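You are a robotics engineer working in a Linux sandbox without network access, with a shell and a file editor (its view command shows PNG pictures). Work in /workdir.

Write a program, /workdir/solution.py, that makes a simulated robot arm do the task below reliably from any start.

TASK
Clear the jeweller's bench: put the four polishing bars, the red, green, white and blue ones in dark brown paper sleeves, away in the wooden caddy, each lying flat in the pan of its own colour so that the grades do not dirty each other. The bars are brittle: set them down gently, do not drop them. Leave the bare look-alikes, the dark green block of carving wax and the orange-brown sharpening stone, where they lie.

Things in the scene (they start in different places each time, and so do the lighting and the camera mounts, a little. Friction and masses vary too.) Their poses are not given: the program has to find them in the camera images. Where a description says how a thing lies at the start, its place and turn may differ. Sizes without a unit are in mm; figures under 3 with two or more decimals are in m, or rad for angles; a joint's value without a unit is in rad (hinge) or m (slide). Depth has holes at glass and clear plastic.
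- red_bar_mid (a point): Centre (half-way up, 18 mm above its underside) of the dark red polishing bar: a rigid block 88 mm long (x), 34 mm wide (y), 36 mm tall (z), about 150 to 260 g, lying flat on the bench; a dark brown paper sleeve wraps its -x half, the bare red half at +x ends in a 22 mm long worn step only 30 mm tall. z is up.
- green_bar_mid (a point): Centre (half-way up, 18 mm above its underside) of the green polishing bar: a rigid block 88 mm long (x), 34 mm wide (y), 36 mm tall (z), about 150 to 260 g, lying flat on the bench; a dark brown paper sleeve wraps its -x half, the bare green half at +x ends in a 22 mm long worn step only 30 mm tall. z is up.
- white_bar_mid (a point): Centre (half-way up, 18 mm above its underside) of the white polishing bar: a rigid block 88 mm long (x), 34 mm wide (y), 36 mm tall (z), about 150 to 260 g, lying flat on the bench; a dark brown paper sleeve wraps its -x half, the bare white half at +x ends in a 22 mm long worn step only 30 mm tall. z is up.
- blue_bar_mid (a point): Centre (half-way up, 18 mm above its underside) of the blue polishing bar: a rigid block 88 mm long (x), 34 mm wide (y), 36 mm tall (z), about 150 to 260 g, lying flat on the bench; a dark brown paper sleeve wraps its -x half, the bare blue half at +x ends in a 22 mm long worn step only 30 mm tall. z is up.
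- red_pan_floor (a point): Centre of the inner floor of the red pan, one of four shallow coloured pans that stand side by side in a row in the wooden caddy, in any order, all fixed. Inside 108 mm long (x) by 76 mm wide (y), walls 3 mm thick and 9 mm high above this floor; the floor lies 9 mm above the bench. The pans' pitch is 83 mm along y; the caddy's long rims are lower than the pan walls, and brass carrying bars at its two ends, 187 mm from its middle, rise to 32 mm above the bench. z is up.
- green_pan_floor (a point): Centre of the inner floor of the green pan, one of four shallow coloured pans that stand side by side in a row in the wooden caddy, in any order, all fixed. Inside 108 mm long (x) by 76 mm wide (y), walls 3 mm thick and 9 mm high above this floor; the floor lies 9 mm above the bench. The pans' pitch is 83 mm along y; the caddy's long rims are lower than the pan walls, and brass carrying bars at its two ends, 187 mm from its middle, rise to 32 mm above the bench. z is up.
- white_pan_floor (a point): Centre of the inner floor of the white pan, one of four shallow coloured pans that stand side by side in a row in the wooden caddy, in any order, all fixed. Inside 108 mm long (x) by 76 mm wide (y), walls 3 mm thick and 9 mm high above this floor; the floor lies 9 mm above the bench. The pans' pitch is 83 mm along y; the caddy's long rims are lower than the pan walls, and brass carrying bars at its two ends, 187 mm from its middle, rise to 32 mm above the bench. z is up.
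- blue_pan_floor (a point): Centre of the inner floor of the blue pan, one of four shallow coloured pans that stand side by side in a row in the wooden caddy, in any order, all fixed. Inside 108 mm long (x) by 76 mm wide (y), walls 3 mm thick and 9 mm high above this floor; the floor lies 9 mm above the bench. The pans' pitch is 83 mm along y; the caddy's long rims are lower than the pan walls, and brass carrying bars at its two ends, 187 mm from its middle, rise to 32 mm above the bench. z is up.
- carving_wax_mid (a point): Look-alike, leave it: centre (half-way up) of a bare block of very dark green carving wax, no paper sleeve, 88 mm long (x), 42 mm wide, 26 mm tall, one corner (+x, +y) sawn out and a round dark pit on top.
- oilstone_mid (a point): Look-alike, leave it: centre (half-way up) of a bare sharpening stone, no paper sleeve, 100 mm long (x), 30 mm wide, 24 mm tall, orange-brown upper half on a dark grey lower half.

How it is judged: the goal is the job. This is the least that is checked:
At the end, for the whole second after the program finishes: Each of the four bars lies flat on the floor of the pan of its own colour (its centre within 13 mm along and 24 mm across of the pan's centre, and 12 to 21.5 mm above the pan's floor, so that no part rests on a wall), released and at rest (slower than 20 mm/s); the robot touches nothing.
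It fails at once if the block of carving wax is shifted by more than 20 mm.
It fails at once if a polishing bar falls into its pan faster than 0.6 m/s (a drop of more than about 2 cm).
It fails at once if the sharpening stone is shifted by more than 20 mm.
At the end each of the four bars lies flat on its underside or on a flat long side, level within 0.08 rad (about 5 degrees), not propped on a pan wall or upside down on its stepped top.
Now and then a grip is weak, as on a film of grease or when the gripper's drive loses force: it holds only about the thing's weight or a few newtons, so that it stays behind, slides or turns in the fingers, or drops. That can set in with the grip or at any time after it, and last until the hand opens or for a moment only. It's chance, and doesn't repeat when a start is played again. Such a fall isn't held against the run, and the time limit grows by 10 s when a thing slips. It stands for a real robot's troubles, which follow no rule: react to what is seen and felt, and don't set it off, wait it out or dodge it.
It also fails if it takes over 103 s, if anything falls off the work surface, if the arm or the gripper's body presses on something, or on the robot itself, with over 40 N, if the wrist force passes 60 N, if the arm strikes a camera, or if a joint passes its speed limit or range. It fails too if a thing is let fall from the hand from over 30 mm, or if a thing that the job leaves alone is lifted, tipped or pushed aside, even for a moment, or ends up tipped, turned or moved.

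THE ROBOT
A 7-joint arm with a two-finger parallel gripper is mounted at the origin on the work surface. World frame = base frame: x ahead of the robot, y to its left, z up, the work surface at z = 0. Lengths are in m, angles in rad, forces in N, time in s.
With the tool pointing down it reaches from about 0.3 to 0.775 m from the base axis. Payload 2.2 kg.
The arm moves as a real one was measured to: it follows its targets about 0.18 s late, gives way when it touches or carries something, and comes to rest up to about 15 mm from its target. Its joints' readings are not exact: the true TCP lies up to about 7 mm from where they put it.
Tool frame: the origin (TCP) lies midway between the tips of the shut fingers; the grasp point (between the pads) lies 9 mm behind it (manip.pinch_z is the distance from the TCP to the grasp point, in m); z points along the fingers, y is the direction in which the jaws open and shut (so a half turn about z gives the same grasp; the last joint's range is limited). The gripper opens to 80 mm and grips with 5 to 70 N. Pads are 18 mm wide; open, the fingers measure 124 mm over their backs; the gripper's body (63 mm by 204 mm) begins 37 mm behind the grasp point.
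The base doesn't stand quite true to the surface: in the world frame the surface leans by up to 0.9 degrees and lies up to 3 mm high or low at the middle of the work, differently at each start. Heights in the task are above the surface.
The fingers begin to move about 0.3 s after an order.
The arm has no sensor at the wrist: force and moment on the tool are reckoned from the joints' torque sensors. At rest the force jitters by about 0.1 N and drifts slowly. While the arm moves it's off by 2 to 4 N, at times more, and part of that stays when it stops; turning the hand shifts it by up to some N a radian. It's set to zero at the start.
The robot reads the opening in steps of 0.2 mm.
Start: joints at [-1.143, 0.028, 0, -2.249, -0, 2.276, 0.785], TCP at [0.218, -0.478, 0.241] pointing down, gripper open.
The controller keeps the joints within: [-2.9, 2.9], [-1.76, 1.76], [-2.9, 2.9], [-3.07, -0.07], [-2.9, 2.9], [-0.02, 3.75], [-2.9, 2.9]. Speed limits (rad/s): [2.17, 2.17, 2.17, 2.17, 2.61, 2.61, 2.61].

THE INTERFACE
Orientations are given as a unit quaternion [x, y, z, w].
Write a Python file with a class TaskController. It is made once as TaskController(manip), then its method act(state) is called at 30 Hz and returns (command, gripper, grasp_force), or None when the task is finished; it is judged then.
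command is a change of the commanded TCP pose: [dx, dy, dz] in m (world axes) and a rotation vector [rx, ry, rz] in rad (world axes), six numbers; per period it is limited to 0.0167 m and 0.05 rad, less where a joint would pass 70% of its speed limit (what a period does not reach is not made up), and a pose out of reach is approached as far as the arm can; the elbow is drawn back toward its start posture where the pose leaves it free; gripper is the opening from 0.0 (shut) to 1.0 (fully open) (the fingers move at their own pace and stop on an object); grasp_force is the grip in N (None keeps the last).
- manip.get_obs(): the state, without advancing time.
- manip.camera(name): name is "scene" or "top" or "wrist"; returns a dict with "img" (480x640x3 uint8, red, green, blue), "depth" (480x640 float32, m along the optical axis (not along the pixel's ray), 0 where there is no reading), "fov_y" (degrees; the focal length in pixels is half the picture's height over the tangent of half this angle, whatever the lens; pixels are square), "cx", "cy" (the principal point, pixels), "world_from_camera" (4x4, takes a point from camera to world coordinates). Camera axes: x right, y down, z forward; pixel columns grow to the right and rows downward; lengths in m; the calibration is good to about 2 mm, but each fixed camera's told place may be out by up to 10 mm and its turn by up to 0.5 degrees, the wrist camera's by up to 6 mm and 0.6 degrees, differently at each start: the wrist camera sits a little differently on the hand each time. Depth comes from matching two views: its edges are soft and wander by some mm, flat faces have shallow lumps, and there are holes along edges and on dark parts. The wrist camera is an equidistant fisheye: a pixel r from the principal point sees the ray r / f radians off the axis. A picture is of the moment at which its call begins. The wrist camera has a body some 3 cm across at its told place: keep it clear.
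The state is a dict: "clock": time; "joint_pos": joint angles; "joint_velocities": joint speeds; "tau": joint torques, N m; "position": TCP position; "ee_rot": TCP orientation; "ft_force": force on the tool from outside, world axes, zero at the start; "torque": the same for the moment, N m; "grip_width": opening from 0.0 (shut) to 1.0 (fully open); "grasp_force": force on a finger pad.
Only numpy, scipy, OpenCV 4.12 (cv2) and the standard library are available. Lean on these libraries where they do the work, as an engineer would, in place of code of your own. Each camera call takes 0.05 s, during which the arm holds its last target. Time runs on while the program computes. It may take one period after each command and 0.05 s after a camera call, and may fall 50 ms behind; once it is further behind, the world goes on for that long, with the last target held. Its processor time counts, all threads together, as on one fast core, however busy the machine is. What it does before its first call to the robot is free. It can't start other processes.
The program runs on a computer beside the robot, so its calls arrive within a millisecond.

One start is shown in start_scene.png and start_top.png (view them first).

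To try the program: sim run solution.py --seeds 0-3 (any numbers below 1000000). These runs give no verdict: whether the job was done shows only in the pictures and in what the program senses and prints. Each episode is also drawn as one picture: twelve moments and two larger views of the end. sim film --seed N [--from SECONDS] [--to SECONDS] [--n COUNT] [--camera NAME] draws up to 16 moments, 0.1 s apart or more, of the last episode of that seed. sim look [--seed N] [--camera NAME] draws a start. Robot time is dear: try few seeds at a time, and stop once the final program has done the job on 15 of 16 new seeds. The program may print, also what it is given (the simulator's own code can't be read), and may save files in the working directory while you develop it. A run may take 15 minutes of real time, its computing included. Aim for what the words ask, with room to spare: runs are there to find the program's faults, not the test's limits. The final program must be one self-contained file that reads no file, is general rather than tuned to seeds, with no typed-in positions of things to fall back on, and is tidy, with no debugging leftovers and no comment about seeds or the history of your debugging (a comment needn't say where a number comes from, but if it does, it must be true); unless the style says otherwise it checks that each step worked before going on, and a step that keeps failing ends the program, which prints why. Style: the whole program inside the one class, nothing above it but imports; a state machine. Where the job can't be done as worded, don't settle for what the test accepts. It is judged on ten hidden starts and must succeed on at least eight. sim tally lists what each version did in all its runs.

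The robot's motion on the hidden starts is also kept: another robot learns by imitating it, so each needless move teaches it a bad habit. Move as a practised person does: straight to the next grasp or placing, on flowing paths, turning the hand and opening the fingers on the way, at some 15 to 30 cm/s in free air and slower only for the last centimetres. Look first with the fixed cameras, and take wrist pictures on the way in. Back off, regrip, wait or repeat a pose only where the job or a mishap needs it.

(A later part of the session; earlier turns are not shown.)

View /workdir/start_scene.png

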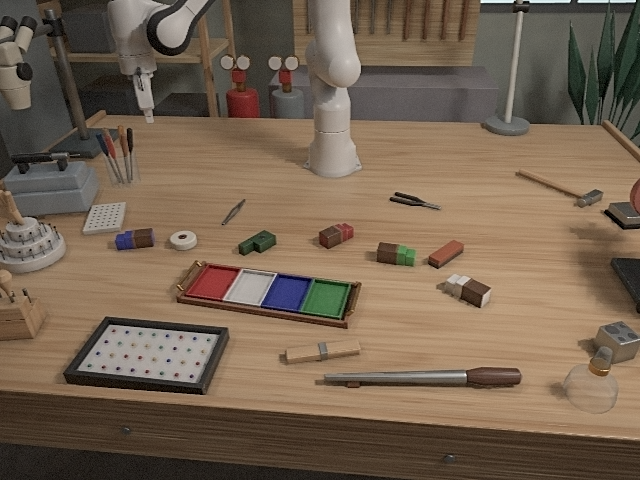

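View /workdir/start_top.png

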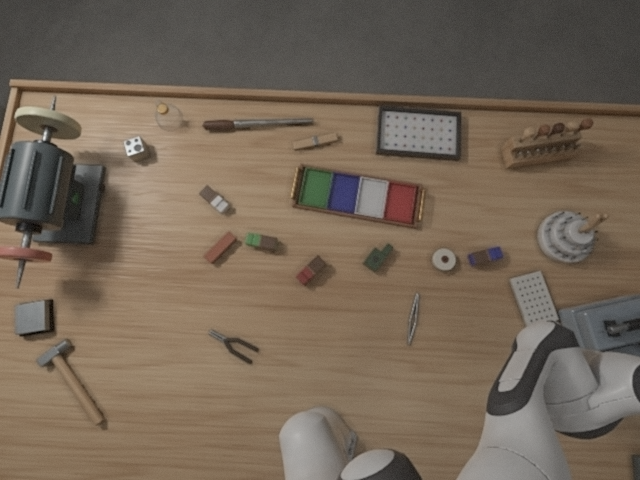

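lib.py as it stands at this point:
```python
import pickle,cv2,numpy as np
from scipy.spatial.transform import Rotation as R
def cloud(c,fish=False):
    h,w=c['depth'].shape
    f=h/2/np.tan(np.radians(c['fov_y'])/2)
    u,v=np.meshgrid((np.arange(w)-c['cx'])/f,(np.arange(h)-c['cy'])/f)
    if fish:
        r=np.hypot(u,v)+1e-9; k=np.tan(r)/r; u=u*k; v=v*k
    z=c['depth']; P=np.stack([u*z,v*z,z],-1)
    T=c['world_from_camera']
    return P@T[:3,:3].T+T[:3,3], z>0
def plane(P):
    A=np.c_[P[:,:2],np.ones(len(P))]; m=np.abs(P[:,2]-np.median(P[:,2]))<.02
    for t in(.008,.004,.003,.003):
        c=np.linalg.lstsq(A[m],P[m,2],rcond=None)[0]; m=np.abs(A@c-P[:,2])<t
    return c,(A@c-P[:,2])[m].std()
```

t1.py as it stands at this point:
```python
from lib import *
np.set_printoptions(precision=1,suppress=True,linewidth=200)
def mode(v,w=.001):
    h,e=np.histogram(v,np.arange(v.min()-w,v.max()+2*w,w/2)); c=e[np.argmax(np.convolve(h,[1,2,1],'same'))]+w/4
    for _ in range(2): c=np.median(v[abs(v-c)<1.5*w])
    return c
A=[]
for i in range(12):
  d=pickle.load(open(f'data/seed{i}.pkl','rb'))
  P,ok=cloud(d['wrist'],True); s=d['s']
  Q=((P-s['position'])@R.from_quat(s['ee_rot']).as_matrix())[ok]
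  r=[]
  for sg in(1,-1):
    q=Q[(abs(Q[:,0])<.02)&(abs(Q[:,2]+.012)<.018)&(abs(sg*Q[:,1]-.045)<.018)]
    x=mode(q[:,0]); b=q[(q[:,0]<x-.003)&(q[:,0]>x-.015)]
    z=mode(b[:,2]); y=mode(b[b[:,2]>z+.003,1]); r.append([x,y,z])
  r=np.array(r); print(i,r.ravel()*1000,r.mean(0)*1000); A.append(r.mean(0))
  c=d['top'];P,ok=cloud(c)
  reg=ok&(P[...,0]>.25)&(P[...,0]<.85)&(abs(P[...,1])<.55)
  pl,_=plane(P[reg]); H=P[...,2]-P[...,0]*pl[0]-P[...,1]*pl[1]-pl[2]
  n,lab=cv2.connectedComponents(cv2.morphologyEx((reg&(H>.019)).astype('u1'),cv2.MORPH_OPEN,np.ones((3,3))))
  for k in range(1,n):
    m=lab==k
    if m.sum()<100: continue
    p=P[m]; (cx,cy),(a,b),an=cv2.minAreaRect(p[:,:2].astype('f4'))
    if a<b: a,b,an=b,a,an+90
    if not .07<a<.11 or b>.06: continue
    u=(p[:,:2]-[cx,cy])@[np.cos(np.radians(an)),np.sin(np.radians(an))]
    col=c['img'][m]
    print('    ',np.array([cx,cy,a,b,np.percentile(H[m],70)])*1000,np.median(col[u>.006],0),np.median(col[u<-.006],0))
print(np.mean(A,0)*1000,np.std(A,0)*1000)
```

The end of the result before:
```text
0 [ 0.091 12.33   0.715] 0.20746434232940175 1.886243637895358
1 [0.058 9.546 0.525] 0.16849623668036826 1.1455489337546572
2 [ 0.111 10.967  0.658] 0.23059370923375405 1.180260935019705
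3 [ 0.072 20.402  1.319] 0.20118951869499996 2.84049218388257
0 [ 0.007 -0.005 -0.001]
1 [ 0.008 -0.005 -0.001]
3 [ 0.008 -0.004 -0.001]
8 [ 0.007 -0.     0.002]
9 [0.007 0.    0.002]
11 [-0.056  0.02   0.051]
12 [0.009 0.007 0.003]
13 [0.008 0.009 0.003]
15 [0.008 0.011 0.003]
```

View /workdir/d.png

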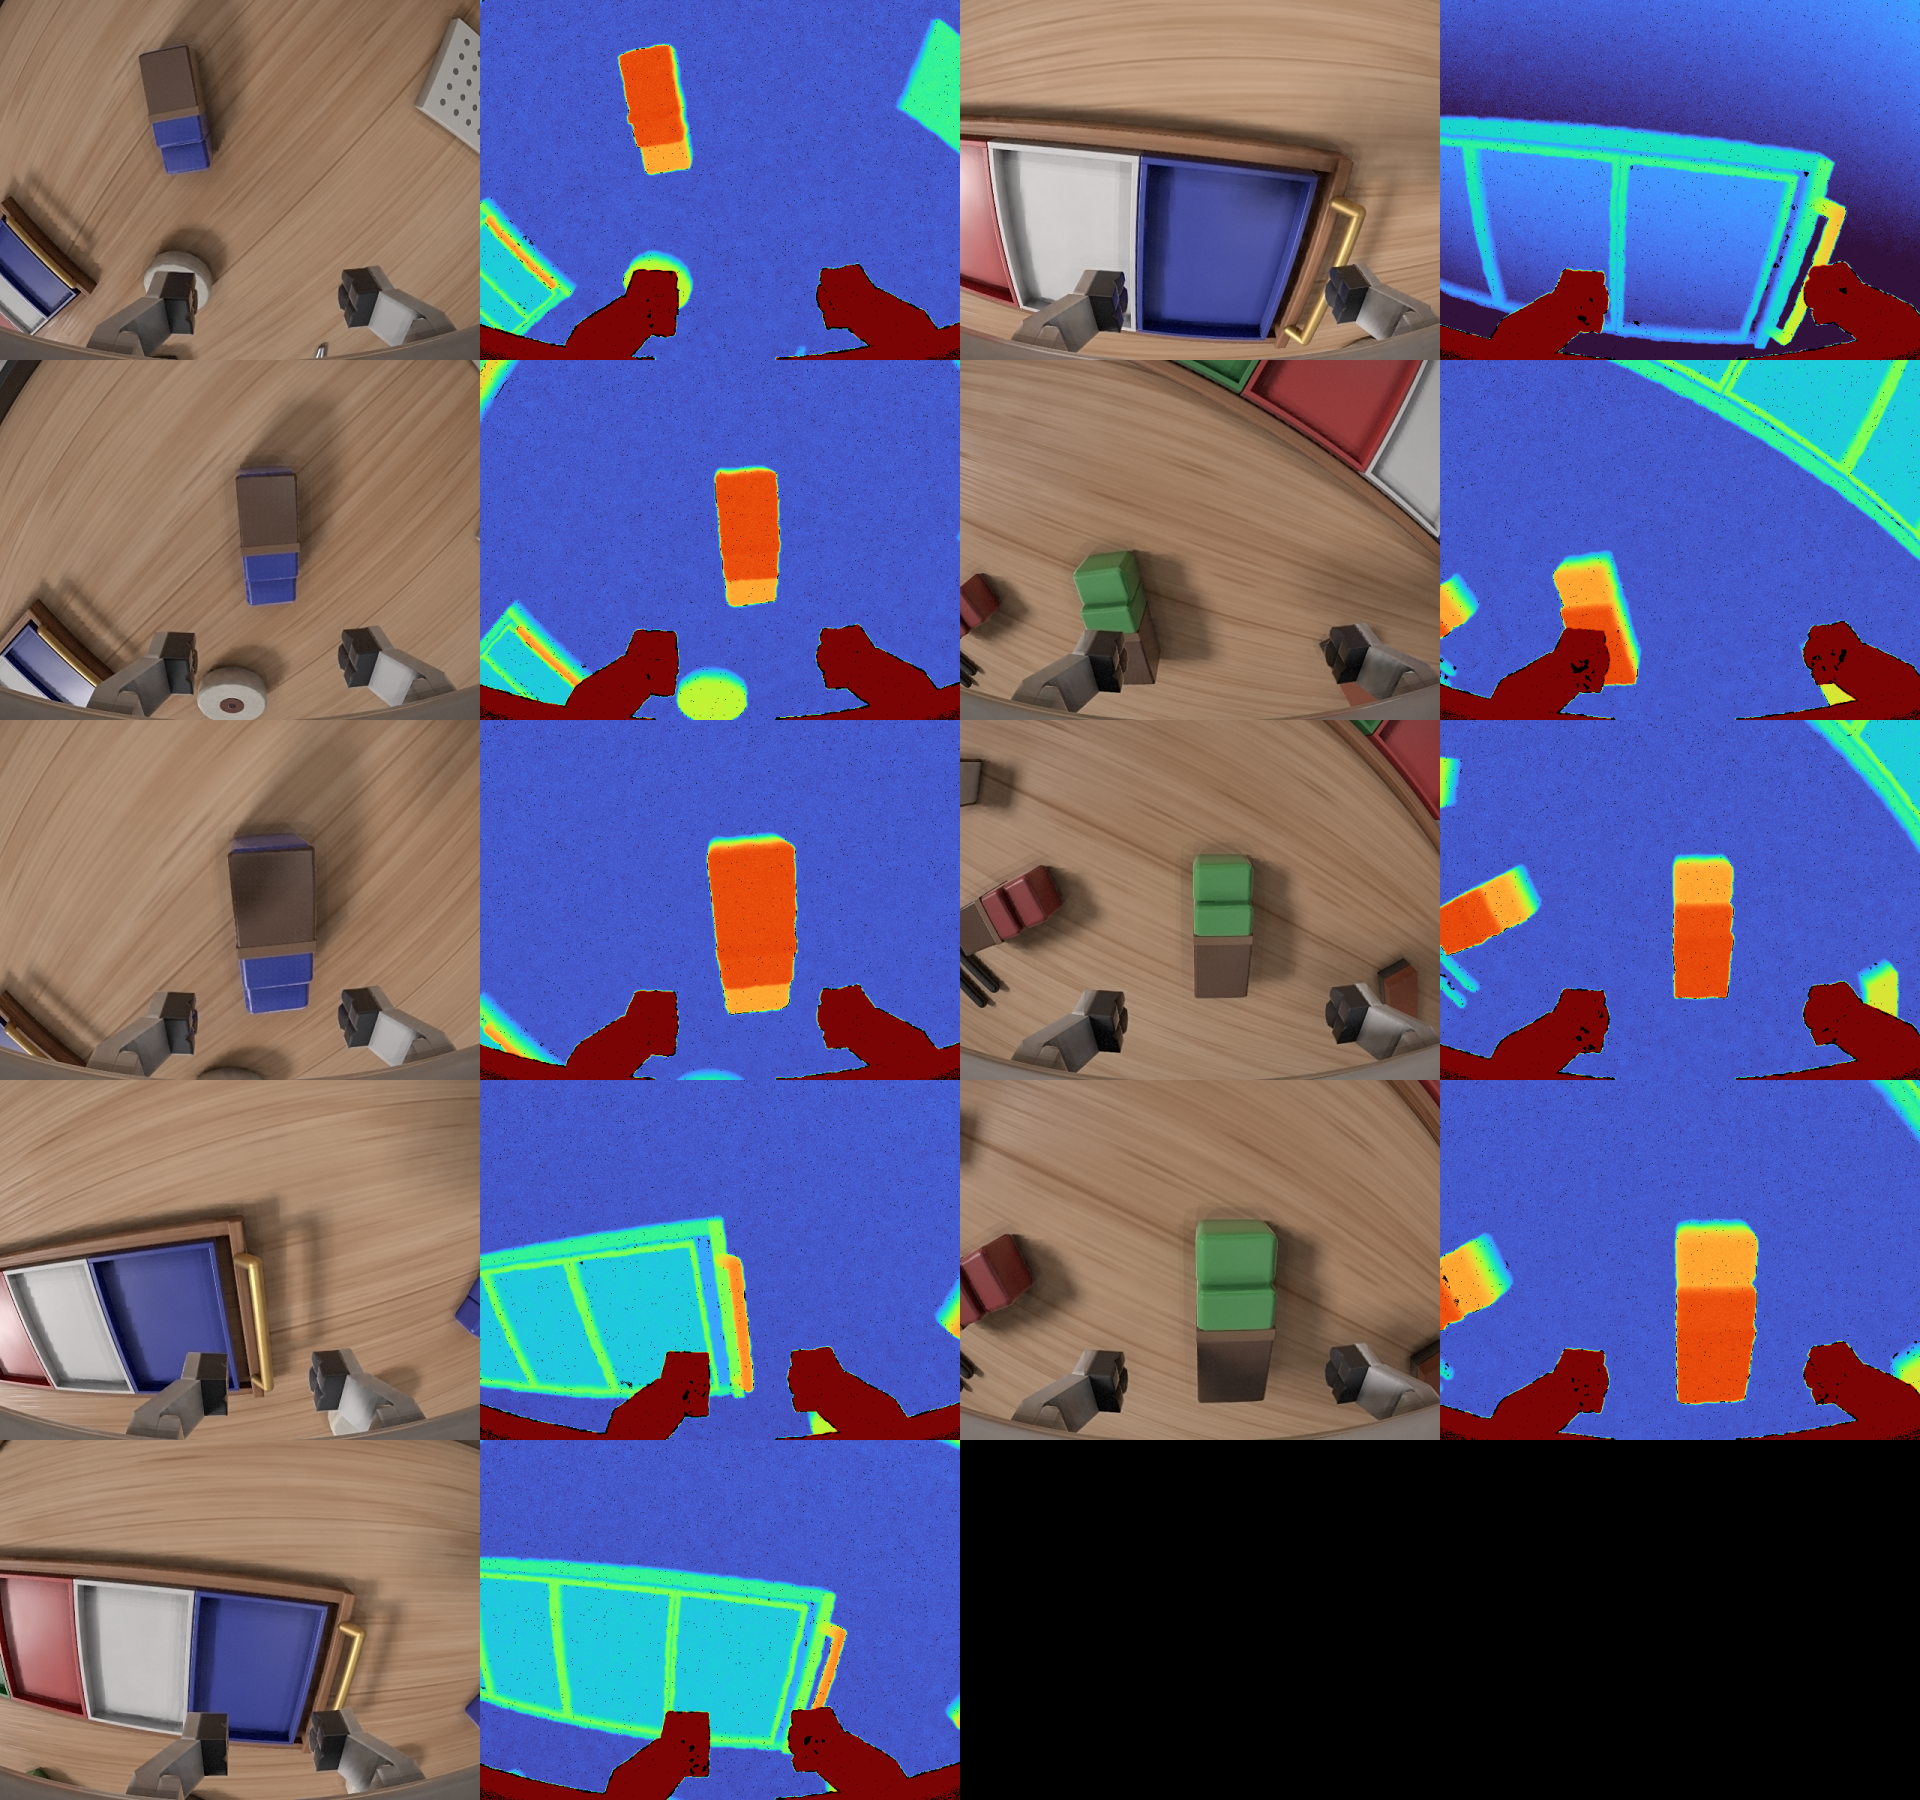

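```bash
cd /workdir; cat > solution.py <<'E'
from collections import deque
from itertools import permutations
from types import SimpleNamespace as Record

import cv2
import numpy as np
from scipy.optimize import least_squares, linear_sum_assignment
from scipy.spatial.transform import Rotation


class TaskController:
    """Puts each of the four polishing bars into the pan of its own colour.

    The fixed cameras find the bars and the caddy; wrist pictures taken on the way in refine them.
    Every state is a method that runs once a period and returns the next state, or None to stay:

        survey -> reach -> grip -> carry -> set_down -> release -> leave -> reach ... -> finish

    A bar that is missed or lost leads through search back to reach.
    A pose is [x, y, z, roll, pitch, yaw], with the angles zero when the hand points straight down
    and the wrist camera faces away along +x. Lengths are in m.
    """

    COLOURS = ("red", "green", "white", "blue")
    BAR_LENGTH, BAR_WIDTH, BAR_HEIGHT = 0.088, 0.034, 0.036
    STEP_LENGTH, STEP_DEPTH = 0.022, 0.006
    PAN_LENGTH, PAN_WIDTH, PAN_PITCH = 0.108, 0.076, 0.083
    PAN_FLOOR, PAN_RIM = 0.009, 0.018

    FULL_OPENING, OPENING = 0.080, 0.056
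    PAD_FRONT, PAD_LEDGE = 0.0087, -0.0184  # the pads' camera-side face and upper edge, tool frame
    GRIP_FORCE = 40.0
    GRIP_DEPTH = 0.023  # fingertips below the bar's top

    PERIOD = 1 / 30
    TRAVEL_SPEED, RISE_SPEED, SINK_SPEED, ENTER_SPEED, TOUCH_SPEED = 0.28, 0.22, 0.17, 0.09, 0.035
    TURN_SPEED = 1.1
    CLEAR_HEIGHT, VIEW_HEIGHT, SEARCH_HEIGHT = 0.090, 0.125, 0.170  # fingertips above the bench
    SMOOTHING = np.convolve(np.ones(9), np.ones(4)) / 36
    LAG_TIMES = np.array([0.11, 0.15, 0.19, 0.23, 0.28])  # the arm's response, as a mix of delays
    LAG_WEIGHTS = np.array([0.12, 0.26, 0.28, 0.21, 0.13])

    MAX_TRIES = 5
    STATE_TIMEOUT = 12.0

    def __init__(self, manip):
        cv2.setNumThreads(1)
        self.manip = manip
        self.rng = np.random.default_rng(0)
        self.pan_template = self.make_pan_template()
        self.rays = {}
        self.state, self.since = self.survey, 0.0
        self.obs = self.command = None
        self.opening = self.FULL_OPENING
        self.mount_error = np.zeros(3)
        self.bench = np.zeros(3)  # z = a x + b y + c, as the wrist camera last saw it
        self.shift = np.zeros(2)  # from the top camera's x, y to the arm's
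        self.bars, self.pans, self.placed = {}, {}, set()
        self.tries = dict.fromkeys(self.COLOURS, 0)
        self.colour = None
        self.last_picture = -np.inf

    def act(self, state):
        self.obs = state
        self.sense()
        following = self.state()
        if following is None and self.now - self.since > self.STATE_TIMEOUT:
            following = self.give_up(f"the step '{self.state.__name__}' does not come to an end")
        if following is not None:
            self.state, self.since = following, self.now
        if self.state == self.ended:
            return None
        return self.advance(), self.opening / self.FULL_OPENING, self.GRIP_FORCE

    # ------------------------------------------------------------------ states

    def survey(self):
        """Find the bars and the pans, and calibrate the wrist camera on the fingers."""
        top = self.look("top")
        self.pans = self.find_pans(top)
        self.bars = self.name_bars(self.find_bars(top))
        if len(self.pans) < 4 or len(self.bars) < 4:
            if self.now - self.since < 1.5:
                return None
            return self.give_up(f"found only the bars {list(self.bars)} and the pans {list(self.pans)}")
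        self.calibrate_wrist()
        self.head_for_bar(self.next_colour())
        return self.reach

    def reach(self):
        """Come down around the bar, correcting the grasp from wrist pictures."""
        offset = self.pose[:3] - self.goal[:3]
        near = np.hypot(*offset[:2]) < (0.015 if self.sightings else 0.085)
        if near and self.sightings < 2 and 0.040 < offset[2] < 0.150 and self.picture_due():
            view = self.look("wrist")
            bar = self.measure_bar(view, self.bar_guess())
            if bar is not None:
                self.aim_at_bar(bar, view)
            elif not self.sightings and self.waiting():
                return self.start_search(f"the {self.colour} bar is not where it was seen")
        if offset[2] > 0.045:
            self.rest_force = self.force
        elif self.force - self.rest_force > 12.0:
            return self.start_search(f"the fingers met something on the way to the {self.colour} bar")
        if self.sightings and offset[2] < 0.008 and abs(self.to_tool(self.goal[:3])[1]) < 0.004:
            self.opening = 0.0
            return self.grip
        return None

    def grip(self):
        """Wait until the fingers have shut on something as wide as a bar."""
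        if self.width < 0.028:
            return self.start_search(f"the fingers missed the {self.colour} bar")
        if self.width < 0.039 and self.obs["grasp_force"] > 0.5 * self.GRIP_FORCE:
            self.head_for_pan()
            return self.carry
        if self.now - self.since > 1.5:
            return self.start_search(f"no firm grip on the {self.colour} bar")
        return None

    def carry(self):
        """Take the bar over its pan, watching how it sits in the hand and where the pan is."""
        if self.width < 0.028:
            return self.start_search(f"the {self.colour} bar slipped out")
        offset = self.pose[:3] - self.goal[:3]
        near = np.hypot(*offset[:2]) < (0.015 if self.sightings else 0.090)
        if near and self.sightings < 2 and self.picture_due():
            self.aim_at_pan(self.look("wrist"))
        self.rest_force = self.force
        if self.sightings and near and offset[2] < 0.025:
            return self.set_down
        return None

    def set_down(self):
        """Lower the bar until the pan's floor takes its weight."""
        if self.width < 0.028:
            return self.start_search(f"the {self.colour} bar slipped out")
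        gap = self.pose[2] - self.goal[2]
        if self.force - self.rest_force > 4.0 or gap < -0.001 or self.waiting():
            self.stop_at(self.pose[2] - 0.001)
            self.opening = self.OPENING
            return self.release
        return None

    def release(self):
        """Open, and set off as soon as the pads are off the bar."""
        if self.width < self.BAR_HEIGHT + 0.003:
            return None
        self.left = Record(colour=self.colour, centre=self.to_world(self.held.centre))
        self.placed.add(self.colour)
        if len(self.placed) < 4:
            self.head_for_bar(self.next_colour())
        else:
            self.move_to(self.lifted(self.point, self.VIEW_HEIGHT))
        return self.leave

    def leave(self):
        """On the way up, check that the bar lies flat inside its pan."""
        if self.pose[2] < self.bench_z(self.pose) + 0.072:
            return None
        view = self.look("wrist")
        bar = self.measure_bar(view, self.left.centre)
        pan = self.measure_pan(view, self.left.colour)
        self.inspected = (bar, pan)
        return self.reach if len(self.placed) < 4 else self.finish

    def search(self):
        return self.give_up("lost")

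    def finish(self):
        if not self.waiting():
            return None
        print("All four bars lie in their pans.")
        return self.ended

    def ended(self):
        """The last state: act() returns None."""

    def give_up(self, why):
        print(f"Stopping: {why}.")
        return self.ended

    def start_search(self, why):
        print(f"{self.now:.1f} s: {why}.")
        return self.search

    # ---------------------------------------------------------------- planning

    def next_colour(self):
        """The first bar of the order that makes the shortest empty-handed trips."""
        def length(order):
            starts = [self.pose[:2] - self.shift] + [self.pans[c].xy for c in order]
            return sum(np.linalg.norm(self.bars[c].xy - s) for c, s in zip(order, starts))

        return min(permutations([c for c in self.COLOURS if c not in self.placed]), key=length)[0]

    @staticmethod
    def hand_yaws(yaw, xy):
        """The yaws, half a turn apart, that the last joint can reach at this place."""
        yaws = yaw + np.pi * np.arange(-2, 3)
        last_joint = np.pi / 4 - yaws + np.arctan2(xy[1], xy[0])
        return yaws[np.abs(last_joint) < 2.65]

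    def bar_guess(self):
        bar = self.bars[self.colour]
        return np.r_[bar.xy + self.shift, self.bench_z(bar.xy) + bar.top - self.BAR_HEIGHT / 2]

    def head_for_bar(self, colour):
        """Set off for a bar, with the yaw that needs least turning there and on to its pan."""
        self.colour, self.sightings = colour, 0
        self.tries[colour] += 1
        bar, pan = self.bars[colour], self.pans[colour]
        onward = self.hand_yaws(pan.yaw, pan.xy)
        yaw = min(self.hand_yaws(bar.yaw, bar.xy),
                  key=lambda y: abs(y - self.point[5]) + 1.2 * np.abs(onward - y).min())
        tips = self.bar_guess() + [0, 0, self.BAR_HEIGHT / 2 - self.GRIP_DEPTH]
        self.opening = self.OPENING
        self.goal = np.r_[tips, 0, 0, yaw]
        back = self.point - self.goal
        distance = np.hypot(*back[:2])
        self.legs = self.rise_legs()
        if distance > 0.10:
            lookout = back * min(0.06 / distance, 0.4)
            lookout[2] = self.VIEW_HEIGHT - 0.013
            self.legs.append(self.leg(lookout, self.TRAVEL_SPEED))
        self.legs += [self.leg_above(0.075, 0.85 * self.TRAVEL_SPEED),
                      self.leg_above(0.045, self.SINK_SPEED),
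                      self.leg_above(0.020, 0.75 * self.SINK_SPEED, blind=False),
                      self.leg_above(0.0, self.ENTER_SPEED, blind=False)]
        self.rest_force = self.force

    def aim_at_bar(self, bar, view):
        """Move the goal to the grasp of a bar measured by the wrist camera."""
        if bar.axis[:2] @ [np.cos(self.goal[5]), np.sin(self.goal[5])] < 0:
            bar.axis, bar.step = -bar.axis, -bar.step
        yaw = self.nearest_yaw(np.arctan2(bar.axis[1], bar.axis[0]), self.goal[5])
        pitch = -np.arcsin(bar.axis[2])
        along, depth, self.opening = self.choose_grasp(bar, view)
        angles = np.array([0, pitch if abs(pitch) > 0.05 else 0, yaw])
        centre = np.array([-along, 0, self.BAR_HEIGHT / 2 - depth])
        self.goal = np.r_[bar.centre - self.rotation(angles).apply(centre), angles]
        self.held = Record(centre=centre, pitch=0.0, step=bar.step)
        if self.tries[self.colour] == 1:
            self.shift = bar.centre[:2] - self.bars[self.colour].xy
        self.bars[self.colour].xy = bar.centre[:2] - self.shift
        self.sightings += 1

    def choose_grasp(self, bar, view):
        """Place along the bar, depth and opening that keep the fingers off its neighbours."""
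        across = np.cross([0, 0, 1], bar.axis)
        across /= np.linalg.norm(across)
        roll = abs(bar.up @ across)
        half = (self.BAR_WIDTH * np.sqrt(1 - roll ** 2) + self.BAR_HEIGHT * roll) / 2
        points = view.points[view.level & (view.height > 0.005) & ~view.hand] - bar.centre
        u, v, z = points @ bar.axis, np.abs(points @ across), points[:, 2]
        beside = (np.abs(u) < 0.05) & (v > half + 0.003) & (v < 0.08)
        u, v, z = u[beside], v[beside], z[beside]
        options = []
        for along in (0.0, 0.008, -0.008, 0.016, -0.016, 0.024, -0.024):
            for depth in (self.GRIP_DEPTH, 0.015, 0.008):
                above_tips = z - (self.BAR_HEIGHT / 2 - depth + along * bar.axis[2])
                thickness = np.interp(above_tips, [0.018, 0.035], [0.014, 0.022])
                free = np.sort((v - thickness - half)[(np.abs(u - along) < 0.014) & (above_tips > -0.002)])
                room = min(free[3] if len(free) > 3 else np.inf, 0.018)
                play = np.clip(0.6 * room, 0.004, (self.OPENING - self.BAR_WIDTH) / 2)
                score = min(room, 0.013) - 0.1 * abs(along) - 0.3 * (self.GRIP_DEPTH - depth)
                options.append((score, along, depth, 2 * (half + play)))
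        return max(options)[1:]

    def head_for_pan(self):
        """Lift the bar and set off for its pan."""
        pan = self.pans[self.colour]
        self.sightings = 0
        yaw = min(self.hand_yaws(pan.yaw, pan.xy), key=lambda y: abs(y - self.point[5]))
        self.target = np.r_[pan.xy + self.shift, yaw]
        self.goal = self.placing_pose()
        self.legs = self.rise_legs()
        self.legs += [self.leg_above(self.CLEAR_HEIGHT - 0.022, self.TRAVEL_SPEED),
                      self.leg_above(0.035, self.SINK_SPEED),
                      self.leg_above(0.011, 0.75 * self.SINK_SPEED, blind=False),
                      self.leg_above(-0.005, self.TOUCH_SPEED, blind=False)]

    def aim_at_pan(self, view):
        """Move the goal according to where the pan is and how the bar sits in the hand."""
        pan = self.measure_pan(view, self.colour)
        held = self.measure_held(view)
        if pan is not None:
            self.target = np.r_[pan.xy, self.nearest_yaw(pan.yaw, self.target[2])]
            self.shift = pan.xy - self.pans[self.colour].xy
        if held is not None:
            self.held = held
        if pan is not None and held is not None:
            self.sightings += 1
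        self.goal = self.placing_pose()

    def placing_pose(self):
        """The pose at which the held bar lies level in the middle of the pan's floor."""
        angles = np.array([0, -self.held.pitch if abs(self.held.pitch) > 0.04 else 0, self.target[2]])
        centre = np.r_[self.target[:2], self.bench_z(self.target) + self.PAN_FLOOR + self.BAR_HEIGHT / 2]
        return np.r_[centre - self.rotation(angles).apply(self.held.centre), angles]

    # ------------------------------------------------------------------ motion

    def sense(self):
        """Read the arm, and estimate how far it stands off from where its commands should put it."""
        obs = self.obs
        self.now = obs["clock"]
        self.width = obs["grip_width"] * self.FULL_OPENING
        self.hand = Rotation.from_quat(obs["ee_rot"])
        angles = (self.hand * Rotation.from_rotvec([np.pi, 0, 0])).as_euler("xyz")
        self.pose = np.r_[obs["position"], angles]
        if self.command is None:
            self.command, self.point = self.pose.copy(), self.pose.copy()
            self.trail = deque([self.pose.copy()] * len(self.SMOOTHING), len(self.SMOOTHING))
            self.history = deque([np.r_[self.now - 1, self.pose]], 32)
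            self.forces = deque(maxlen=4)
            self.stand_off = np.zeros(6)
            self.still_since = self.now
            self.sightings = 0
            self.move_to(self.pose)
        self.pose[5] += 2 * np.pi * np.round((self.command[5] - self.pose[5]) / (2 * np.pi))
        self.forces.append(obs["ft_force"][2])
        self.force = np.mean(self.forces)

        self.history.append(np.r_[self.now, self.command])
        history = np.array(self.history)
        expected = np.array([np.interp(self.now - self.LAG_TIMES, history[:, 0], column) @ self.LAG_WEIGHTS
                             for column in history[:, 1:].T])
        gain = np.array([0.13, 0.13, 0.10, 0.03, 0.03, 0.06])
        if self.state in (self.grip, self.release):
            gain[:] = 0
        elif self.state == self.set_down:
            gain[2] = 0
        self.stand_off += gain * (self.pose - expected - self.stand_off)
        limit = np.array([0.025, 0.025, 0.025, 0.04, 0.04, 0.15])
        self.stand_off = np.clip(self.stand_off, -limit, limit)

    def advance(self):
        """Move a point along the legs, round off its path, and return the step that follows it."""
        before, time_left = self.point, self.PERIOD
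        while time_left > 0 and (self.legs[0].blind or self.sightings):
            leg = self.legs[0]
            step = (leg.pose if leg.fixed else self.goal + leg.pose) - self.point
            duration = max(np.linalg.norm(step[:3]) / leg.speed,
                           np.linalg.norm(step[3:]) / self.TURN_SPEED, 1e-9)
            self.point = self.point + step * min(1.0, time_left / duration)
            time_left -= duration
            if len(self.legs) == 1:
                break
            if time_left >= 0:
                self.legs.pop(0)
        if np.abs(self.point - before).max() > 1e-6:
            self.still_since = self.now
        self.trail.append(self.point)
        wanted = self.SMOOTHING @ np.array(self.trail) - self.stand_off
        step = wanted - self.command
        step /= max(1.0, np.linalg.norm(step[:3]) / 0.016, np.linalg.norm(step[3:]) / 0.048)
        turn = self.rotation((self.command + step)[3:]) * self.rotation(self.command[3:]).inv()
        self.history.append(np.r_[self.manip.get_obs()["clock"] + 1e-6, self.command])
        self.command = self.command + step
        return np.r_[step[:3], turn.as_rotvec()]

    def waiting(self):
        """Whether the arm has had time to reach the end of its path so far."""
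        return self.now - self.still_since > 0.6

    @staticmethod
    def leg(pose, speed, fixed=False, blind=True):
        """A straight stretch to a fixed pose, or to an offset from the goal that moves with it.

        A leg that is not blind is begun only when the wrist camera has seen the goal.
        """
        return Record(pose=np.array(pose, float), speed=speed, fixed=fixed, blind=blind)

    def leg_above(self, height, speed, blind=True):
        return self.leg([0, 0, height, 0, 0, 0], speed, blind=blind)

    def rise_legs(self):
        return [self.leg(self.lifted(self.point, self.CLEAR_HEIGHT), self.RISE_SPEED, fixed=True)]

    def lifted(self, pose, height):
        return np.r_[pose[:2], max(pose[2], self.bench_z(pose) + height), pose[3:]]

    def move_to(self, pose):
        self.goal = np.array(pose)
        self.legs = [self.leg_above(0.0, self.RISE_SPEED)]
        self.still_since = self.now

    def stop_at(self, z):
        """Cut a descent short at this height."""
        self.point = np.r_[self.point[:2], max(z, self.point[2]), self.point[3:]]
        self.trail.extend([np.r_[p[:2], max(z, p[2]), p[3:]] for p in self.trail])
        self.move_to(self.point)

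    @staticmethod
    def rotation(angles):
        return Rotation.from_euler("xyz", angles + [np.pi, 0, 0])

    @staticmethod
    def nearest_yaw(yaw, to):
        return yaw + np.pi * np.round((to - yaw) / np.pi)

    def to_tool(self, points):
        return (points - self.pose[:3]) @ self.hand.as_matrix()

    def to_world(self, points):
        return self.pose[:3] + self.hand.apply(points)

    def bench_z(self, xy):
        return self.bench @ [xy[0], xy[1], 1.0]

    # -------------------------------------------------------------- perception

    def picture_due(self):
        return self.now - self.last_picture > 0.22

    def cloud(self, name, stride):
        """Take a picture: world points, colours and validity of every stride-th pixel."""
        shot = self.manip.camera(name)
        depth = cv2.medianBlur(shot["depth"], 3)
        if name not in self.rays:
            rows, columns = np.indices(depth.shape)
            focal = depth.shape[0] / 2 / np.tan(np.radians(shot["fov_y"]) / 2)
            x, y = (columns - shot["cx"]) / focal, (rows - shot["cy"]) / focal
            angle = np.hypot(x, y) + 1e-9
            scale = np.tan(angle) / angle if name == "wrist" else 1.0
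            self.rays[name] = np.dstack([x * scale, y * scale, np.ones_like(x)]).astype(np.float32)
        pick = np.s_[::stride, ::stride]
        pose = shot["world_from_camera"]
        origin = pose[:3, 3] - (self.hand.apply(self.mount_error) if name == "wrist" else 0)
        points = cv2.transform(self.rays[name][pick] * depth[pick][..., None], np.c_[pose[:3, :3], origin])
        return points, shot["img"][pick], depth[pick] > 0

    def calibrate_wrist(self):
        """Find how far the wrist camera is off its told place, from three faces of each pad."""
        def densest(values):
            counts, edges = np.histogram(values, np.arange(-0.07, 0.07, 0.0005))
            peak = edges[np.argmax(np.convolve(counts, [1, 2, 1], "same"))]
            return np.median(values[np.abs(values - peak) < 0.0015])

        points, _, valid = self.cloud("wrist", 1)
        points = self.to_tool(points[valid & (points[..., 2] > self.pose[2] - 0.01)])
        pads = []
        for side in (1, -1):
            pad = points[np.all(np.abs(points - [0, side * 0.045, -0.012]) < [0.020, 0.018, 0.018], axis=1)]
            front = densest(pad[:, 0])
            pad = pad[np.abs(pad[:, 0] - front + 0.009) < 0.006]
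            ledge = densest(pad[:, 2])
            pads.append([front, densest(pad[pad[:, 2] > ledge + 0.003, 1]), ledge])
        error = np.mean(pads, axis=0) - [self.PAD_FRONT, 0, self.PAD_LEDGE]
        if np.linalg.norm(error) < 0.012:
            self.mount_error = error

    def look(self, name):
        """A picture as points in the robot's reach, with their heights above the bench."""
        wrist = name == "wrist"
        points, colours, valid = self.cloud(name, 3 if wrist else 1)
        x, y, z = np.moveaxis(points, -1, 0)
        valid &= (x > 0.22) & (x < 0.82) & (np.abs(y) < 0.60)
        level = valid
        if wrist:
            down, right = (cv2.Sobel(points, -1, *order) for order in ((0, 1), (1, 0)))
            normal = np.cross(down, right)
            level = valid & (normal[..., 2] > 0.65 * np.linalg.norm(normal, axis=-1))
        points, colours, level = points[valid], colours[valid], level[valid]
        tool = self.to_tool(points)
        hand = (np.abs(tool[:, 0]) < 0.04) & (np.abs(tool[:, 1]) < 0.11) & (tool[:, 2] < 0.003)

        sample = points[level][::11]
        terms = np.c_[sample[:, :2], np.ones(len(sample))]
        on_bench = sample[:, 2] < np.percentile(sample[:, 2], 15) + 0.004
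        for _ in range(5):
            plane = np.linalg.lstsq(terms[on_bench], sample[on_bench, 2], rcond=None)[0]
            on_bench = np.abs(terms @ plane - sample[:, 2]) < 0.003
        if wrist:
            self.bench, self.last_picture = plane, self.now
        return Record(points=points, colours=colours, tool=tool, hand=hand, level=level,
                      height=points[:, 2] - points[:, :2] @ plane[:2] - plane[2],
                      brightness=colours[level][::11][on_bench].mean())

    @staticmethod
    def clusters(xy, cell, thinnest=1):
        """Indices of the groups of touching points, without parts thinner than so many cells."""
        if len(xy) == 0:
            return []
        index = tuple(((xy - xy.min(axis=0)) / cell).astype(int).T + 1)
        grid = np.zeros((index[0].max() + 2, index[1].max() + 2), np.uint8)
        grid[index] = 1
        grid = cv2.morphologyEx(grid, cv2.MORPH_OPEN, np.ones((thinnest, thinnest)))
        count, labels = cv2.connectedComponents(grid)
        labels = labels[index]
        return [np.flatnonzero(labels == k) for k in range(1, count)]

    @staticmethod
    def rectangle(xy):
        """Centre, long direction, length and width of the smallest rectangle around the points."""
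        centre, (length, width), degrees = cv2.minAreaRect(xy.astype(np.float32))
        angle = np.radians(degrees + (90 if width > length else 0))
        return np.array(centre), np.array([np.cos(angle), np.sin(angle)]), max(length, width), min(length, width)

    @staticmethod
    def colour_scores(pixels, brightness):
        """How strongly a part of these pixels shows each of the four colours."""
        r, g, b = pixels.T.astype(float)
        total = r + g + b + 1
        scores = [(r - g - np.abs(g - b)) / total, (g - np.maximum(r, b)) / total,
                  0.3 * (pixels.min(axis=1) / brightness - 0.75), (b - np.maximum(r, g)) / total]
        return np.percentile(scores, 78, axis=1)

    def name_bars(self, things):
        """Give each colour to the thing that shows it best, one colour to a thing."""
        if not things:
            return {}
        pairs = zip(*linear_sum_assignment([thing.scores for thing in things], maximize=True))
        return {self.COLOURS[c]: things[t] for t, c in pairs if things[t].scores[c] > 0.03}

    def find_bars(self, view):
        """Blocks as tall and as wide as a bar; the look-alikes are lower."""
        raised = view.level & ~view.hand & (view.height > 0.023) & (view.height < 0.13)
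        xy, height, colours = view.points[raised, :2], view.height[raised], view.colours[raised]
        tall = np.flatnonzero(height > 0.031)
        bars = []
        for group in self.clusters(xy[tall], 0.005, thinnest=3):
            centre, axis, length, width = self.rectangle(xy[tall[group]])
            if not (0.045 < length < 0.110 and 0.022 < width < 0.052):
                continue
            body = (np.abs((xy - centre) @ axis) < 0.062) & (np.abs((xy - centre) @ [-axis[1], axis[0]]) < 0.022)
            centre, axis, _, _ = self.rectangle(xy[body])
            bars.append(Record(xy=centre, yaw=np.arctan2(axis[1], axis[0]),
                               top=np.median(height[tall[group]]),
                               scores=self.colour_scores(colours[body], view.brightness)))
        return bars

    def find_pans(self, view):
        """The four pans of the caddy, a low tray four pitches long, by colour."""
        low = (view.height > 0.0045) & (view.height < 0.024)
        xy, colours = view.points[low, :2], view.colours[low]
        for group in self.clusters(xy, 0.007, thinnest=7):
            centre, row, length, width = self.rectangle(xy[group])
            if not (0.32 < length < 0.43 and 0.10 < width < 0.17):
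                continue
            pans = []
            for place in (-1.5, -0.5, 0.5, 1.5):
                middle = centre + place * self.PAN_PITCH * row
                floor = np.linalg.norm(xy - middle, axis=1) < 0.028
                pans.append(Record(xy=middle, yaw=np.arctan2(-row[0], row[1]), place=place,
                                   scores=self.colour_scores(colours[floor], view.brightness)))
            named = self.name_bars(pans)
            if len(named) == 4:
                return named
        return {}

    def measure_bar(self, view, guess):
        """The pose of the bar near the guess, from its upper face in a wrist picture, or None."""
        away = np.linalg.norm(view.points[:, :2] - guess[:2], axis=1)
        near = view.level & ~view.hand & (view.height > 0.021) & (away < 0.085)
        points = view.points[near].astype(float)
        seed = (away[near] < 0.028) & (view.height[near] > 0.028)
        if seed.sum() < 30:
            return None
        a, b, c = points[self.rng.choice(np.flatnonzero(seed), (3, 40))]
        normals = np.cross(b - a, c - a)
        normals /= np.linalg.norm(normals, axis=1, keepdims=True) + 1e-12
        support = (np.abs(points[seed] @ normals.T - np.sum(a * normals, axis=1)) < 0.001).sum(axis=0)
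        best = np.argmax(support * (np.abs(normals[:, 2]) > 0.65))
        origin, up = a[best], normals[best]
        for _ in range(3):
            in_plane = np.flatnonzero(np.abs((points - origin) @ up) < 0.002)
            groups = self.clusters(points[in_plane, :2], 0.003)
            face = points[in_plane[max(groups, key=lambda g: seed[in_plane[g]].sum())]]
            if len(face) < 30:
                return None
            origin = face.mean(axis=0)
            frame = np.linalg.svd(face - origin, full_matrices=False)[2]
            up = frame[2] * np.sign(frame[2, 2])
        middle, direction, length, width = self.rectangle((face - origin) @ frame[:2].T)
        origin, axis = origin + middle @ frame[:2], direction @ frame[:2]
        u, v, w = ((points - origin) @ np.c_[axis, np.cross(up, axis), up]).T
        lower = (np.abs(v) < 0.012) & (np.abs(w + self.STEP_DEPTH) < 0.002)
        steps = [np.sum(lower & (np.abs(u - end * (length / 2 + 0.011)) < 0.008)) for end in (-1, 1)]
        if not 0.027 < width < 0.041:
            return None
        if 0.057 < length < 0.072 and max(steps) > 15:
            step = 1 if steps[1] > steps[0] else -1
        elif 0.078 < length < 0.094:
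            step = 0
        else:
            return None
        centre = origin + step * self.STEP_LENGTH / 2 * axis - self.BAR_HEIGHT / 2 * up
        return Record(centre=centre, axis=axis, up=up, step=step, size=(length, width))

    def make_pan_template(self):
        """One pan from above at 1 mm a cell: +1 on its walls, -1 on the floor beside them."""
        length, width = round(self.PAN_LENGTH * 1000), round(self.PAN_WIDTH * 1000)
        template = np.ones((length + 6, width + 6), np.float32)
        template[3:-3, 3:-3] = -1
        template[8:-8, 8:-8] = 0
        return template

    def measure_pan(self, view, colour):
        """Centre and yaw of a pan, from its walls in a wrist picture, or None."""
        pan = self.pans[colour]
        offsets = view.points[:, :2] - pan.xy - self.shift
        wall = np.abs(view.height - self.PAN_RIM) < 0.003
        floor = np.abs(view.height - self.PAN_FLOOR) < 0.002
        use = (wall | floor) & (np.linalg.norm(offsets, axis=1) < 0.10)
        offsets, signs = offsets[use], np.where(wall[use], 1.0, -1.0)
        size = np.array(self.pan_template.shape) + 50
        matches = []
        for yaw in pan.yaw + np.linspace(-0.04, 0.04, 5):
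            axes = np.array([[np.cos(yaw), np.sin(yaw)], [-np.sin(yaw), np.cos(yaw)]])
            cells = np.floor(offsets @ axes.T * 1000 + size / 2).astype(int)
            inside = np.all((cells >= 0) & (cells < size), axis=1)
            grid = np.zeros(size, np.float32)
            grid[tuple(cells[inside].T)] = signs[inside]
            grid = cv2.blur(grid, (3, 3)) / (cv2.blur(np.abs(grid), (3, 3)) + 1e-3)
            _, score, _, (column, row) = cv2.minMaxLoc(cv2.matchTemplate(grid, self.pan_template, cv2.TM_CCORR))
            matches.append(Record(xy=pan.xy + self.shift + np.array([row - 25, column - 25]) @ axes / 1000,
                                  yaw=yaw, score=score / np.abs(self.pan_template).sum()))
        best = max(matches, key=lambda match: match.score)
        return best if best.score > 0.3 else None

    def measure_held(self, view):
        """How the bar sits between the pads, from its outline seen by the wrist camera, or None."""
        x, y, z = view.tool.T
        seen = (np.abs(y) < 0.010) & (np.hypot(x, z) < 0.075) & (z > -0.042) & (view.height > 0.022)
        seen &= z < 0.030
        outline = np.c_[x[seen], z[seen]][::3]
        if len(outline) < 40:
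            return None
        step = self.held.step

        def box(u, w, half_u, half_w):
            du, dw = np.abs(u) - half_u, np.abs(w) - half_w
            return np.hypot(np.maximum(du, 0), np.maximum(dw, 0)) + np.minimum(np.maximum(du, dw), 0)

        def distances(fit):
            cos, sin = np.cos(fit[2]), np.sin(fit[2])
            u, w = ((outline - fit[:2]) @ [[cos, sin], [sin, -cos]]).T
            whole = box(u, w, self.BAR_LENGTH / 2, self.BAR_HEIGHT / 2)
            worn = box(u - step * self.BAR_LENGTH / 2, w - self.BAR_HEIGHT / 2, self.STEP_LENGTH, self.STEP_DEPTH)
            return np.maximum(whole, -worn) if step else whole

        for pitch in (self.held.pitch, 0.5, -0.5):
            start = [self.held.centre[0], self.held.centre[2], pitch]
            fit = least_squares(distances, start, loss="soft_l1", f_scale=0.001, x_scale=[1, 1, 30], max_nfev=15)
            if np.mean(np.abs(fit.fun) < 0.002) > 0.8:
                return Record(centre=np.array([fit.x[0], 0, fit.x[1]]), pitch=fit.x[2], step=step)
        return None
E
cat > devtail.py <<'E'

import pickle, os, time
Base=TaskController
class Spy:
    def __init__(s,m,o): s.m=m; s.o=o; s.pinch_z=m.pinch_z
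    def get_obs(s): return s.m.get_obs()
    def camera(s,n):
        c=s.m.camera(n); s.o.pics.append((n,s.o.now,s.o.state.__name__,s.o.obs,c)); return c
def fm(v):
    if isinstance(v,Record): return ' '.join('%s=%s'%(k,fm(x)) for k,x in vars(v).items())
    if isinstance(v,(np.ndarray,tuple,list)): return '['+' '.join('%.1f'%(1000*x) for x in v)+']'
    return '%.3f'%v if isinstance(v,(float,np.floating)) else str(v)
class TaskController(Base):
    def __init__(s,m):
        s.pics=[]; s.log=[]; s.txt=[]; Base.__init__(s,Spy(m,s))
        for n in('measure_bar','measure_pan','measure_held','choose_grasp'):
            def w(*a,f=getattr(s,n),n=n):
                t=time.process_time(); r=f(*a); s.txt.append('   %.2f %s %s (%.0f ms)'%(s.now,n,fm(r),1000*(time.process_time()-t))); return r
            setattr(s,n,w)
    def act(s,st):
        a=s.state.__name__; t=time.process_time()
        try: r=Base.act(s,st)
        except Exception:
            import traceback; print(traceback.format_exc()); r=None
        r=s.inject(r)
        s.log.append(dict(t=s.now,state=a,pose=s.pose.copy(),goal=s.goal.copy(),cmd=s.command.copy(),point=s.point.copy(),off=s.stand_off.copy(),obs=st,open=s.opening,cpu=time.process_time()-t))
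        if s.state.__name__!=a: s.txt.append('%.2f %s->%s %s err %s w=%.1f F=%.1f df=%.1f'%(s.now,a,s.state.__name__,s.colour,fm(s.log[-1]['pose']-s.log[max(-2,-len(s.log))]['goal']),s.width*1000,st['grasp_force'],s.force-getattr(s,'rest_force',0)))
        if r is None:
            f='data/r%d_%d.pkl'%(os.getpid(),time.time()*1000%1e7)
            s.pics.append(('top',s.now,'end',st,s.manip.m.camera('top'))); s.pics.append(('scene',s.now,'end',st,s.manip.m.camera('scene')))
            pickle.dump(dict(log=s.log,pics=s.pics,txt=s.txt,mount=s.mount_error),open(f,'wb')); print(f)
        return r
    def inject(s,r): return r
E
cat > run.sh <<'E'
#!/bin/bash
cd /workdir; cat solution.py devtail.py $2 > dev.py; sim run dev.py --seeds $1 > o.txt
python3 - <<'P'
import re,os
t=open('o.txt').read()
for blk in re.split(r'(?m)^(?=seed \d+: )',t):
    m=re.match(r'seed (\d+):.*?(data/r\S+)',blk,re.S)
    if m: os.rename(m[2],f'data/run{m[1]}.pkl')
print(re.sub(r' *data/r\S+\n','',t))
P
E
chmod +x run.sh; cat > txt.py <<'E'
import pickle,sys
for s in sys.argv[1:]: print('== seed',s); print('\n'.join(pickle.load(open(f'data/run{s}.pkl','rb'))['txt']))
E
cat > t2.py <<'E'
from lib import *
import time,sys
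from solution import TaskController
np.set_printoptions(precision=3,suppress=True,linewidth=200)
class M:
    def camera(s,n): return s.d[n]
    def get_obs(s): return s.d['s']
for i in range(12):
    m=M(); m.d=pickle.load(open(f'data/seed{i}.pkl','rb')); c=TaskController(m); t=time.time(); c.act(m.d['s'])
    print(i,c.state.__name__,c.colour,round(time.time()-t,3),c.mount_error*1000)
    for k in c.bars: print('   ',k,c.bars[k].xy,round(c.bars[k].yaw,2),c.bars[k].scores,'|',c.pans[k].xy,round(c.pans[k].yaw,3),c.pans[k].scores) if k in c.pans else 0
E
python3 t2.py
```

```text
0 reach blue 0.273 [-2.589  2.753 -1.615]
    red [0.373 0.25 ] 2.32 [ 0.19  -0.074 -0.059 -0.12 ] | [0.642 0.035] -0.126 [ 0.322 -0.307 -0.079 -0.308]
    green [0.437 0.108] 0.48 [ 0.023  0.111 -0.019 -0.118] | [0.653 0.117] -0.126 [-0.333  0.17  -0.062 -0.158]
    white [0.442 0.351] 1.84 [ 0.026 -0.007  0.217 -0.015] | [ 0.632 -0.047] -0.126 [-0.002  0.002  0.185 -0.002]
    blue [ 0.573 -0.384] 2.37 [ 0.032 -0.081 -0.084  0.237] | [ 0.621 -0.13 ] -0.126 [-0.265 -0.239 -0.091  0.256]
1 reach green 0.249 [-1.707 -3.588 -0.87 ]
    green [ 0.371 -0.203] 2.17 [ 0.021  0.126 -0.06  -0.12 ] | [0.553 0.1  ] 0.129 [-0.293  0.146 -0.05  -0.139]
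    blue [0.413 0.043] 3.03 [ 0.029 -0.066 -0.061  0.177] | [0.542 0.183] 0.129 [-0.226 -0.206 -0.068  0.217]
    white [0.452 0.38 ] 1.93 [ 0.022 -0.004  0.144 -0.015] | [0.564 0.018] 0.129 [-0.006  0.004  0.179 -0.004]
    red [ 0.544 -0.227] 0.13 [ 0.173 -0.083 -0.088 -0.146] | [ 0.575 -0.064] 0.129 [ 0.279 -0.267 -0.065 -0.271]
2 reach green 0.371 [-3.869  1.004  0.511]
    green [ 0.394 -0.243] 2.8 [ 0.026  0.124 -0.057 -0.12 ] | [0.68  0.007] -0.151 [-0.343  0.172 -0.076 -0.16 ]
    white [ 0.515 -0.258] 2.25 [ 0.031 -0.007  0.131 -0.014] | [0.692 0.089] -0.151 [-0.002  0.     0.184  0.001]
    blue [0.56 0.21] 0.65 [ 0.035 -0.068 -0.055  0.189] | [ 0.655 -0.157] -0.151 [-0.277 -0.249 -0.099  0.268]
    red [0.576 0.413] 0.72 [ 0.151 -0.064 -0.036 -0.105] | [ 0.667 -0.075] -0.151 [ 0.335 -0.314 -0.089 -0.314]
3 reach white 0.385 [ 0.937  0.884 -2.09 ]
    blue [0.387 0.283] 2.54 [ 0.023 -0.062 -0.053  0.194] | [ 0.687 -0.116] 0.007 [-0.264 -0.238 -0.1    0.259]
    white [ 0.443 -0.211] 1.34 [ 0.025 -0.002  0.147 -0.011] | [0.686 0.05 ] 0.007 [-0.004  0.004  0.165 -0.002]
    red [0.55  0.047] 2.1 [ 0.203 -0.084 -0.087 -0.139] | [ 0.687 -0.033] 0.007 [ 0.315 -0.3   -0.087 -0.301]
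    green [0.545 0.371] 0.96 [ 0.013  0.129 -0.014 -0.1  ] | [ 0.688 -0.199] 0.007 [-0.321  0.162 -0.077 -0.151]
4 reach green 0.457 [1.401 0.512 4.956]
    white [0.33  0.265] 0.08 [ 0.023 -0.008  0.205 -0.017] | [0.695 0.013] -0.14 [-0.002  0.002  0.187 -0.002]
    green [ 0.462 -0.236] 0.76 [ 0.022  0.125 -0.046 -0.123] | [ 0.672 -0.151] -0.14 [-0.319  0.161 -0.064 -0.152]
    blue [0.518 0.435] 0.75 [ 0.031 -0.059 -0.002  0.124] | [0.707 0.095] -0.14 [-0.272 -0.246 -0.088  0.264]
    red [ 0.535 -0.057] 0.42 [ 0.205 -0.083 -0.075 -0.135] | [ 0.683 -0.069] -0.14 [ 0.311 -0.297 -0.077 -0.3  ]
5 reach red 0.267 [4.375 1.967 3.061]
    red [ 0.473 -0.102] 3.04 [ 0.198 -0.079 -0.084 -0.134] | [0.677 0.166] -0.059 [ 0.266 -0.244 -0.04  -0.246]
    green [0.484 0.071] 1.46 [ 0.02   0.133 -0.041 -0.115] | [0.667 0.   ] -0.059 [-0.342  0.17  -0.069 -0.16 ]
    blue [0.554 0.415] 2.47 [ 0.016 -0.044 -0.012  0.165] | [0.672 0.083] -0.059 [-0.252 -0.226 -0.074  0.249]
    white [0.777 0.581] 0.49 [0.005 0.    0.439 0.003] | [ 0.662 -0.082] -0.059 [-0.006  0.002  0.178 -0.002]
6 reach red 0.127 [ 0.545  2.345 -3.956]
    red [ 0.446 -0.206] 2.8 [ 0.152 -0.075 -0.074 -0.129] | [0.651 0.023] -0.029 [ 0.255 -0.251 -0.071 -0.262]
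    blue [0.425 0.299] 0.93 [ 0.023 -0.067 -0.031  0.151] | [ 0.648 -0.059] -0.029 [-0.188 -0.188 -0.066  0.201]
    white [0.57  0.339] 2.36 [ 0.019 -0.008  0.168 -0.017] | [0.653 0.106] -0.029 [-0.002  0.     0.155 -0.002]
    green [ 0.635 -0.263] 2.21 [ 0.017  0.102 -0.041 -0.121] | [0.656 0.189] -0.029 [-0.267  0.138 -0.051 -0.138]
7 reach blue 0.115 [ 0.765 -1.396 -1.389]
    white [0.379 0.254] 0.73 [ 0.029 -0.004  0.187 -0.008] | [0.675 0.105] -0.077 [-0.002  0.     0.192  0.002]
    blue [ 0.409 -0.157] 0.7 [ 0.038 -0.082 -0.076  0.219] | [ 0.662 -0.061] -0.077 [-0.263 -0.241 -0.089  0.257]
    green [0.44  0.046] 1.59 [ 0.031  0.126 -0.045 -0.121] | [0.669 0.022] -0.077 [-0.32   0.159 -0.068 -0.149]
    red [0.532 0.178] 0.9 [ 0.213 -0.08  -0.066 -0.128] | [ 0.656 -0.143] -0.077 [ 0.309 -0.291 -0.078 -0.289]
8 reach blue 0.122 [-0.864 -1.954 -1.15 ]
    blue [ 0.395 -0.391] 3.12 [ 0.031 -0.077 -0.082  0.195] | [ 0.575 -0.053] 0.075 [-0.27  -0.242 -0.1    0.264]
    white [ 0.391 -0.211] 2.04 [ 0.024 -0.004  0.135 -0.013] | [0.563 0.113] 0.075 [-0.006  0.002  0.172 -0.004]
    red [0.576 0.277] 0.69 [ 0.182 -0.082 -0.072 -0.134] | [0.569 0.03 ] 0.075 [ 0.316 -0.299 -0.085 -0.302]
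    green [ 0.607 -0.368] 0.18 [ 0.023  0.124 -0.065 -0.132] | [ 0.581 -0.135] 0.075 [-0.337  0.171 -0.08  -0.159]
9 reach red 0.467 [ 0.496  2.641 -1.586]
    green [0.464 0.21 ] 0.16 [ 0.023  0.1   -0.009 -0.112] | [0.692 0.001] 0.086 [-0.34   0.173 -0.061 -0.164]
    red [ 0.497 -0.108] 2.76 [ 0.2   -0.087 -0.085 -0.144] | [0.678 0.166] 0.086 [ 0.306 -0.291 -0.061 -0.296]
    blue [0.538 0.428] 0.26 [ 0.025 -0.046  0.027  0.103] | [ 0.699 -0.082] 0.086 [-0.26  -0.236 -0.082  0.251]
    white [0.784 0.577] 3.11 [-0.003  0.     0.362 -0.002] | [0.685 0.084] 0.086 [-0.002 -0.002  0.197 -0.006]
10 reach white 0.349 [-3.315 -3.279  3.127]
    white [ 0.461 -0.339] 2.91 [ 0.029 -0.007  0.12  -0.015] | [0.622 0.067] -0.111 [ 0.     0.     0.166 -0.004]
    green [0.455 0.107] 0.26 [ 0.016  0.094 -0.028 -0.119] | [ 0.595 -0.181] -0.111 [-0.297  0.154 -0.067 -0.145]
    blue [ 0.444 -0.217] 1.54 [ 0.036 -0.072 -0.072  0.171] | [ 0.604 -0.098] -0.111 [-0.225 -0.213 -0.077  0.228]
    red [0.515 0.27 ] 2.86 [ 0.153 -0.073 -0.054 -0.124] | [ 0.613 -0.016] -0.111 [ 0.277 -0.268 -0.072 -0.275]
11 reach red 0.521 [-4.444  1.829  1.958]
    green [ 0.417 -0.239] 3.1 [ 0.019  0.114 -0.063 -0.13 ] | [ 0.576 -0.055] -0.126 [-0.342  0.174 -0.08  -0.163]
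    blue [0.419 0.229] 1.63 [ 0.03  -0.07  -0.057  0.164] | [0.597 0.11 ] -0.126 [-0.255 -0.23  -0.088  0.245]
    red [ 0.504 -0.336] 0.04 [ 0.212 -0.09  -0.1   -0.149] | [0.586 0.028] -0.126 [ 0.323 -0.305 -0.088 -0.309]
    white [0.497 0.493] 0.45 [ 0.014 -0.006  0.187 -0.016] | [ 0.565 -0.137] -0.126 [-0.007  0.     0.147 -0.007]
```

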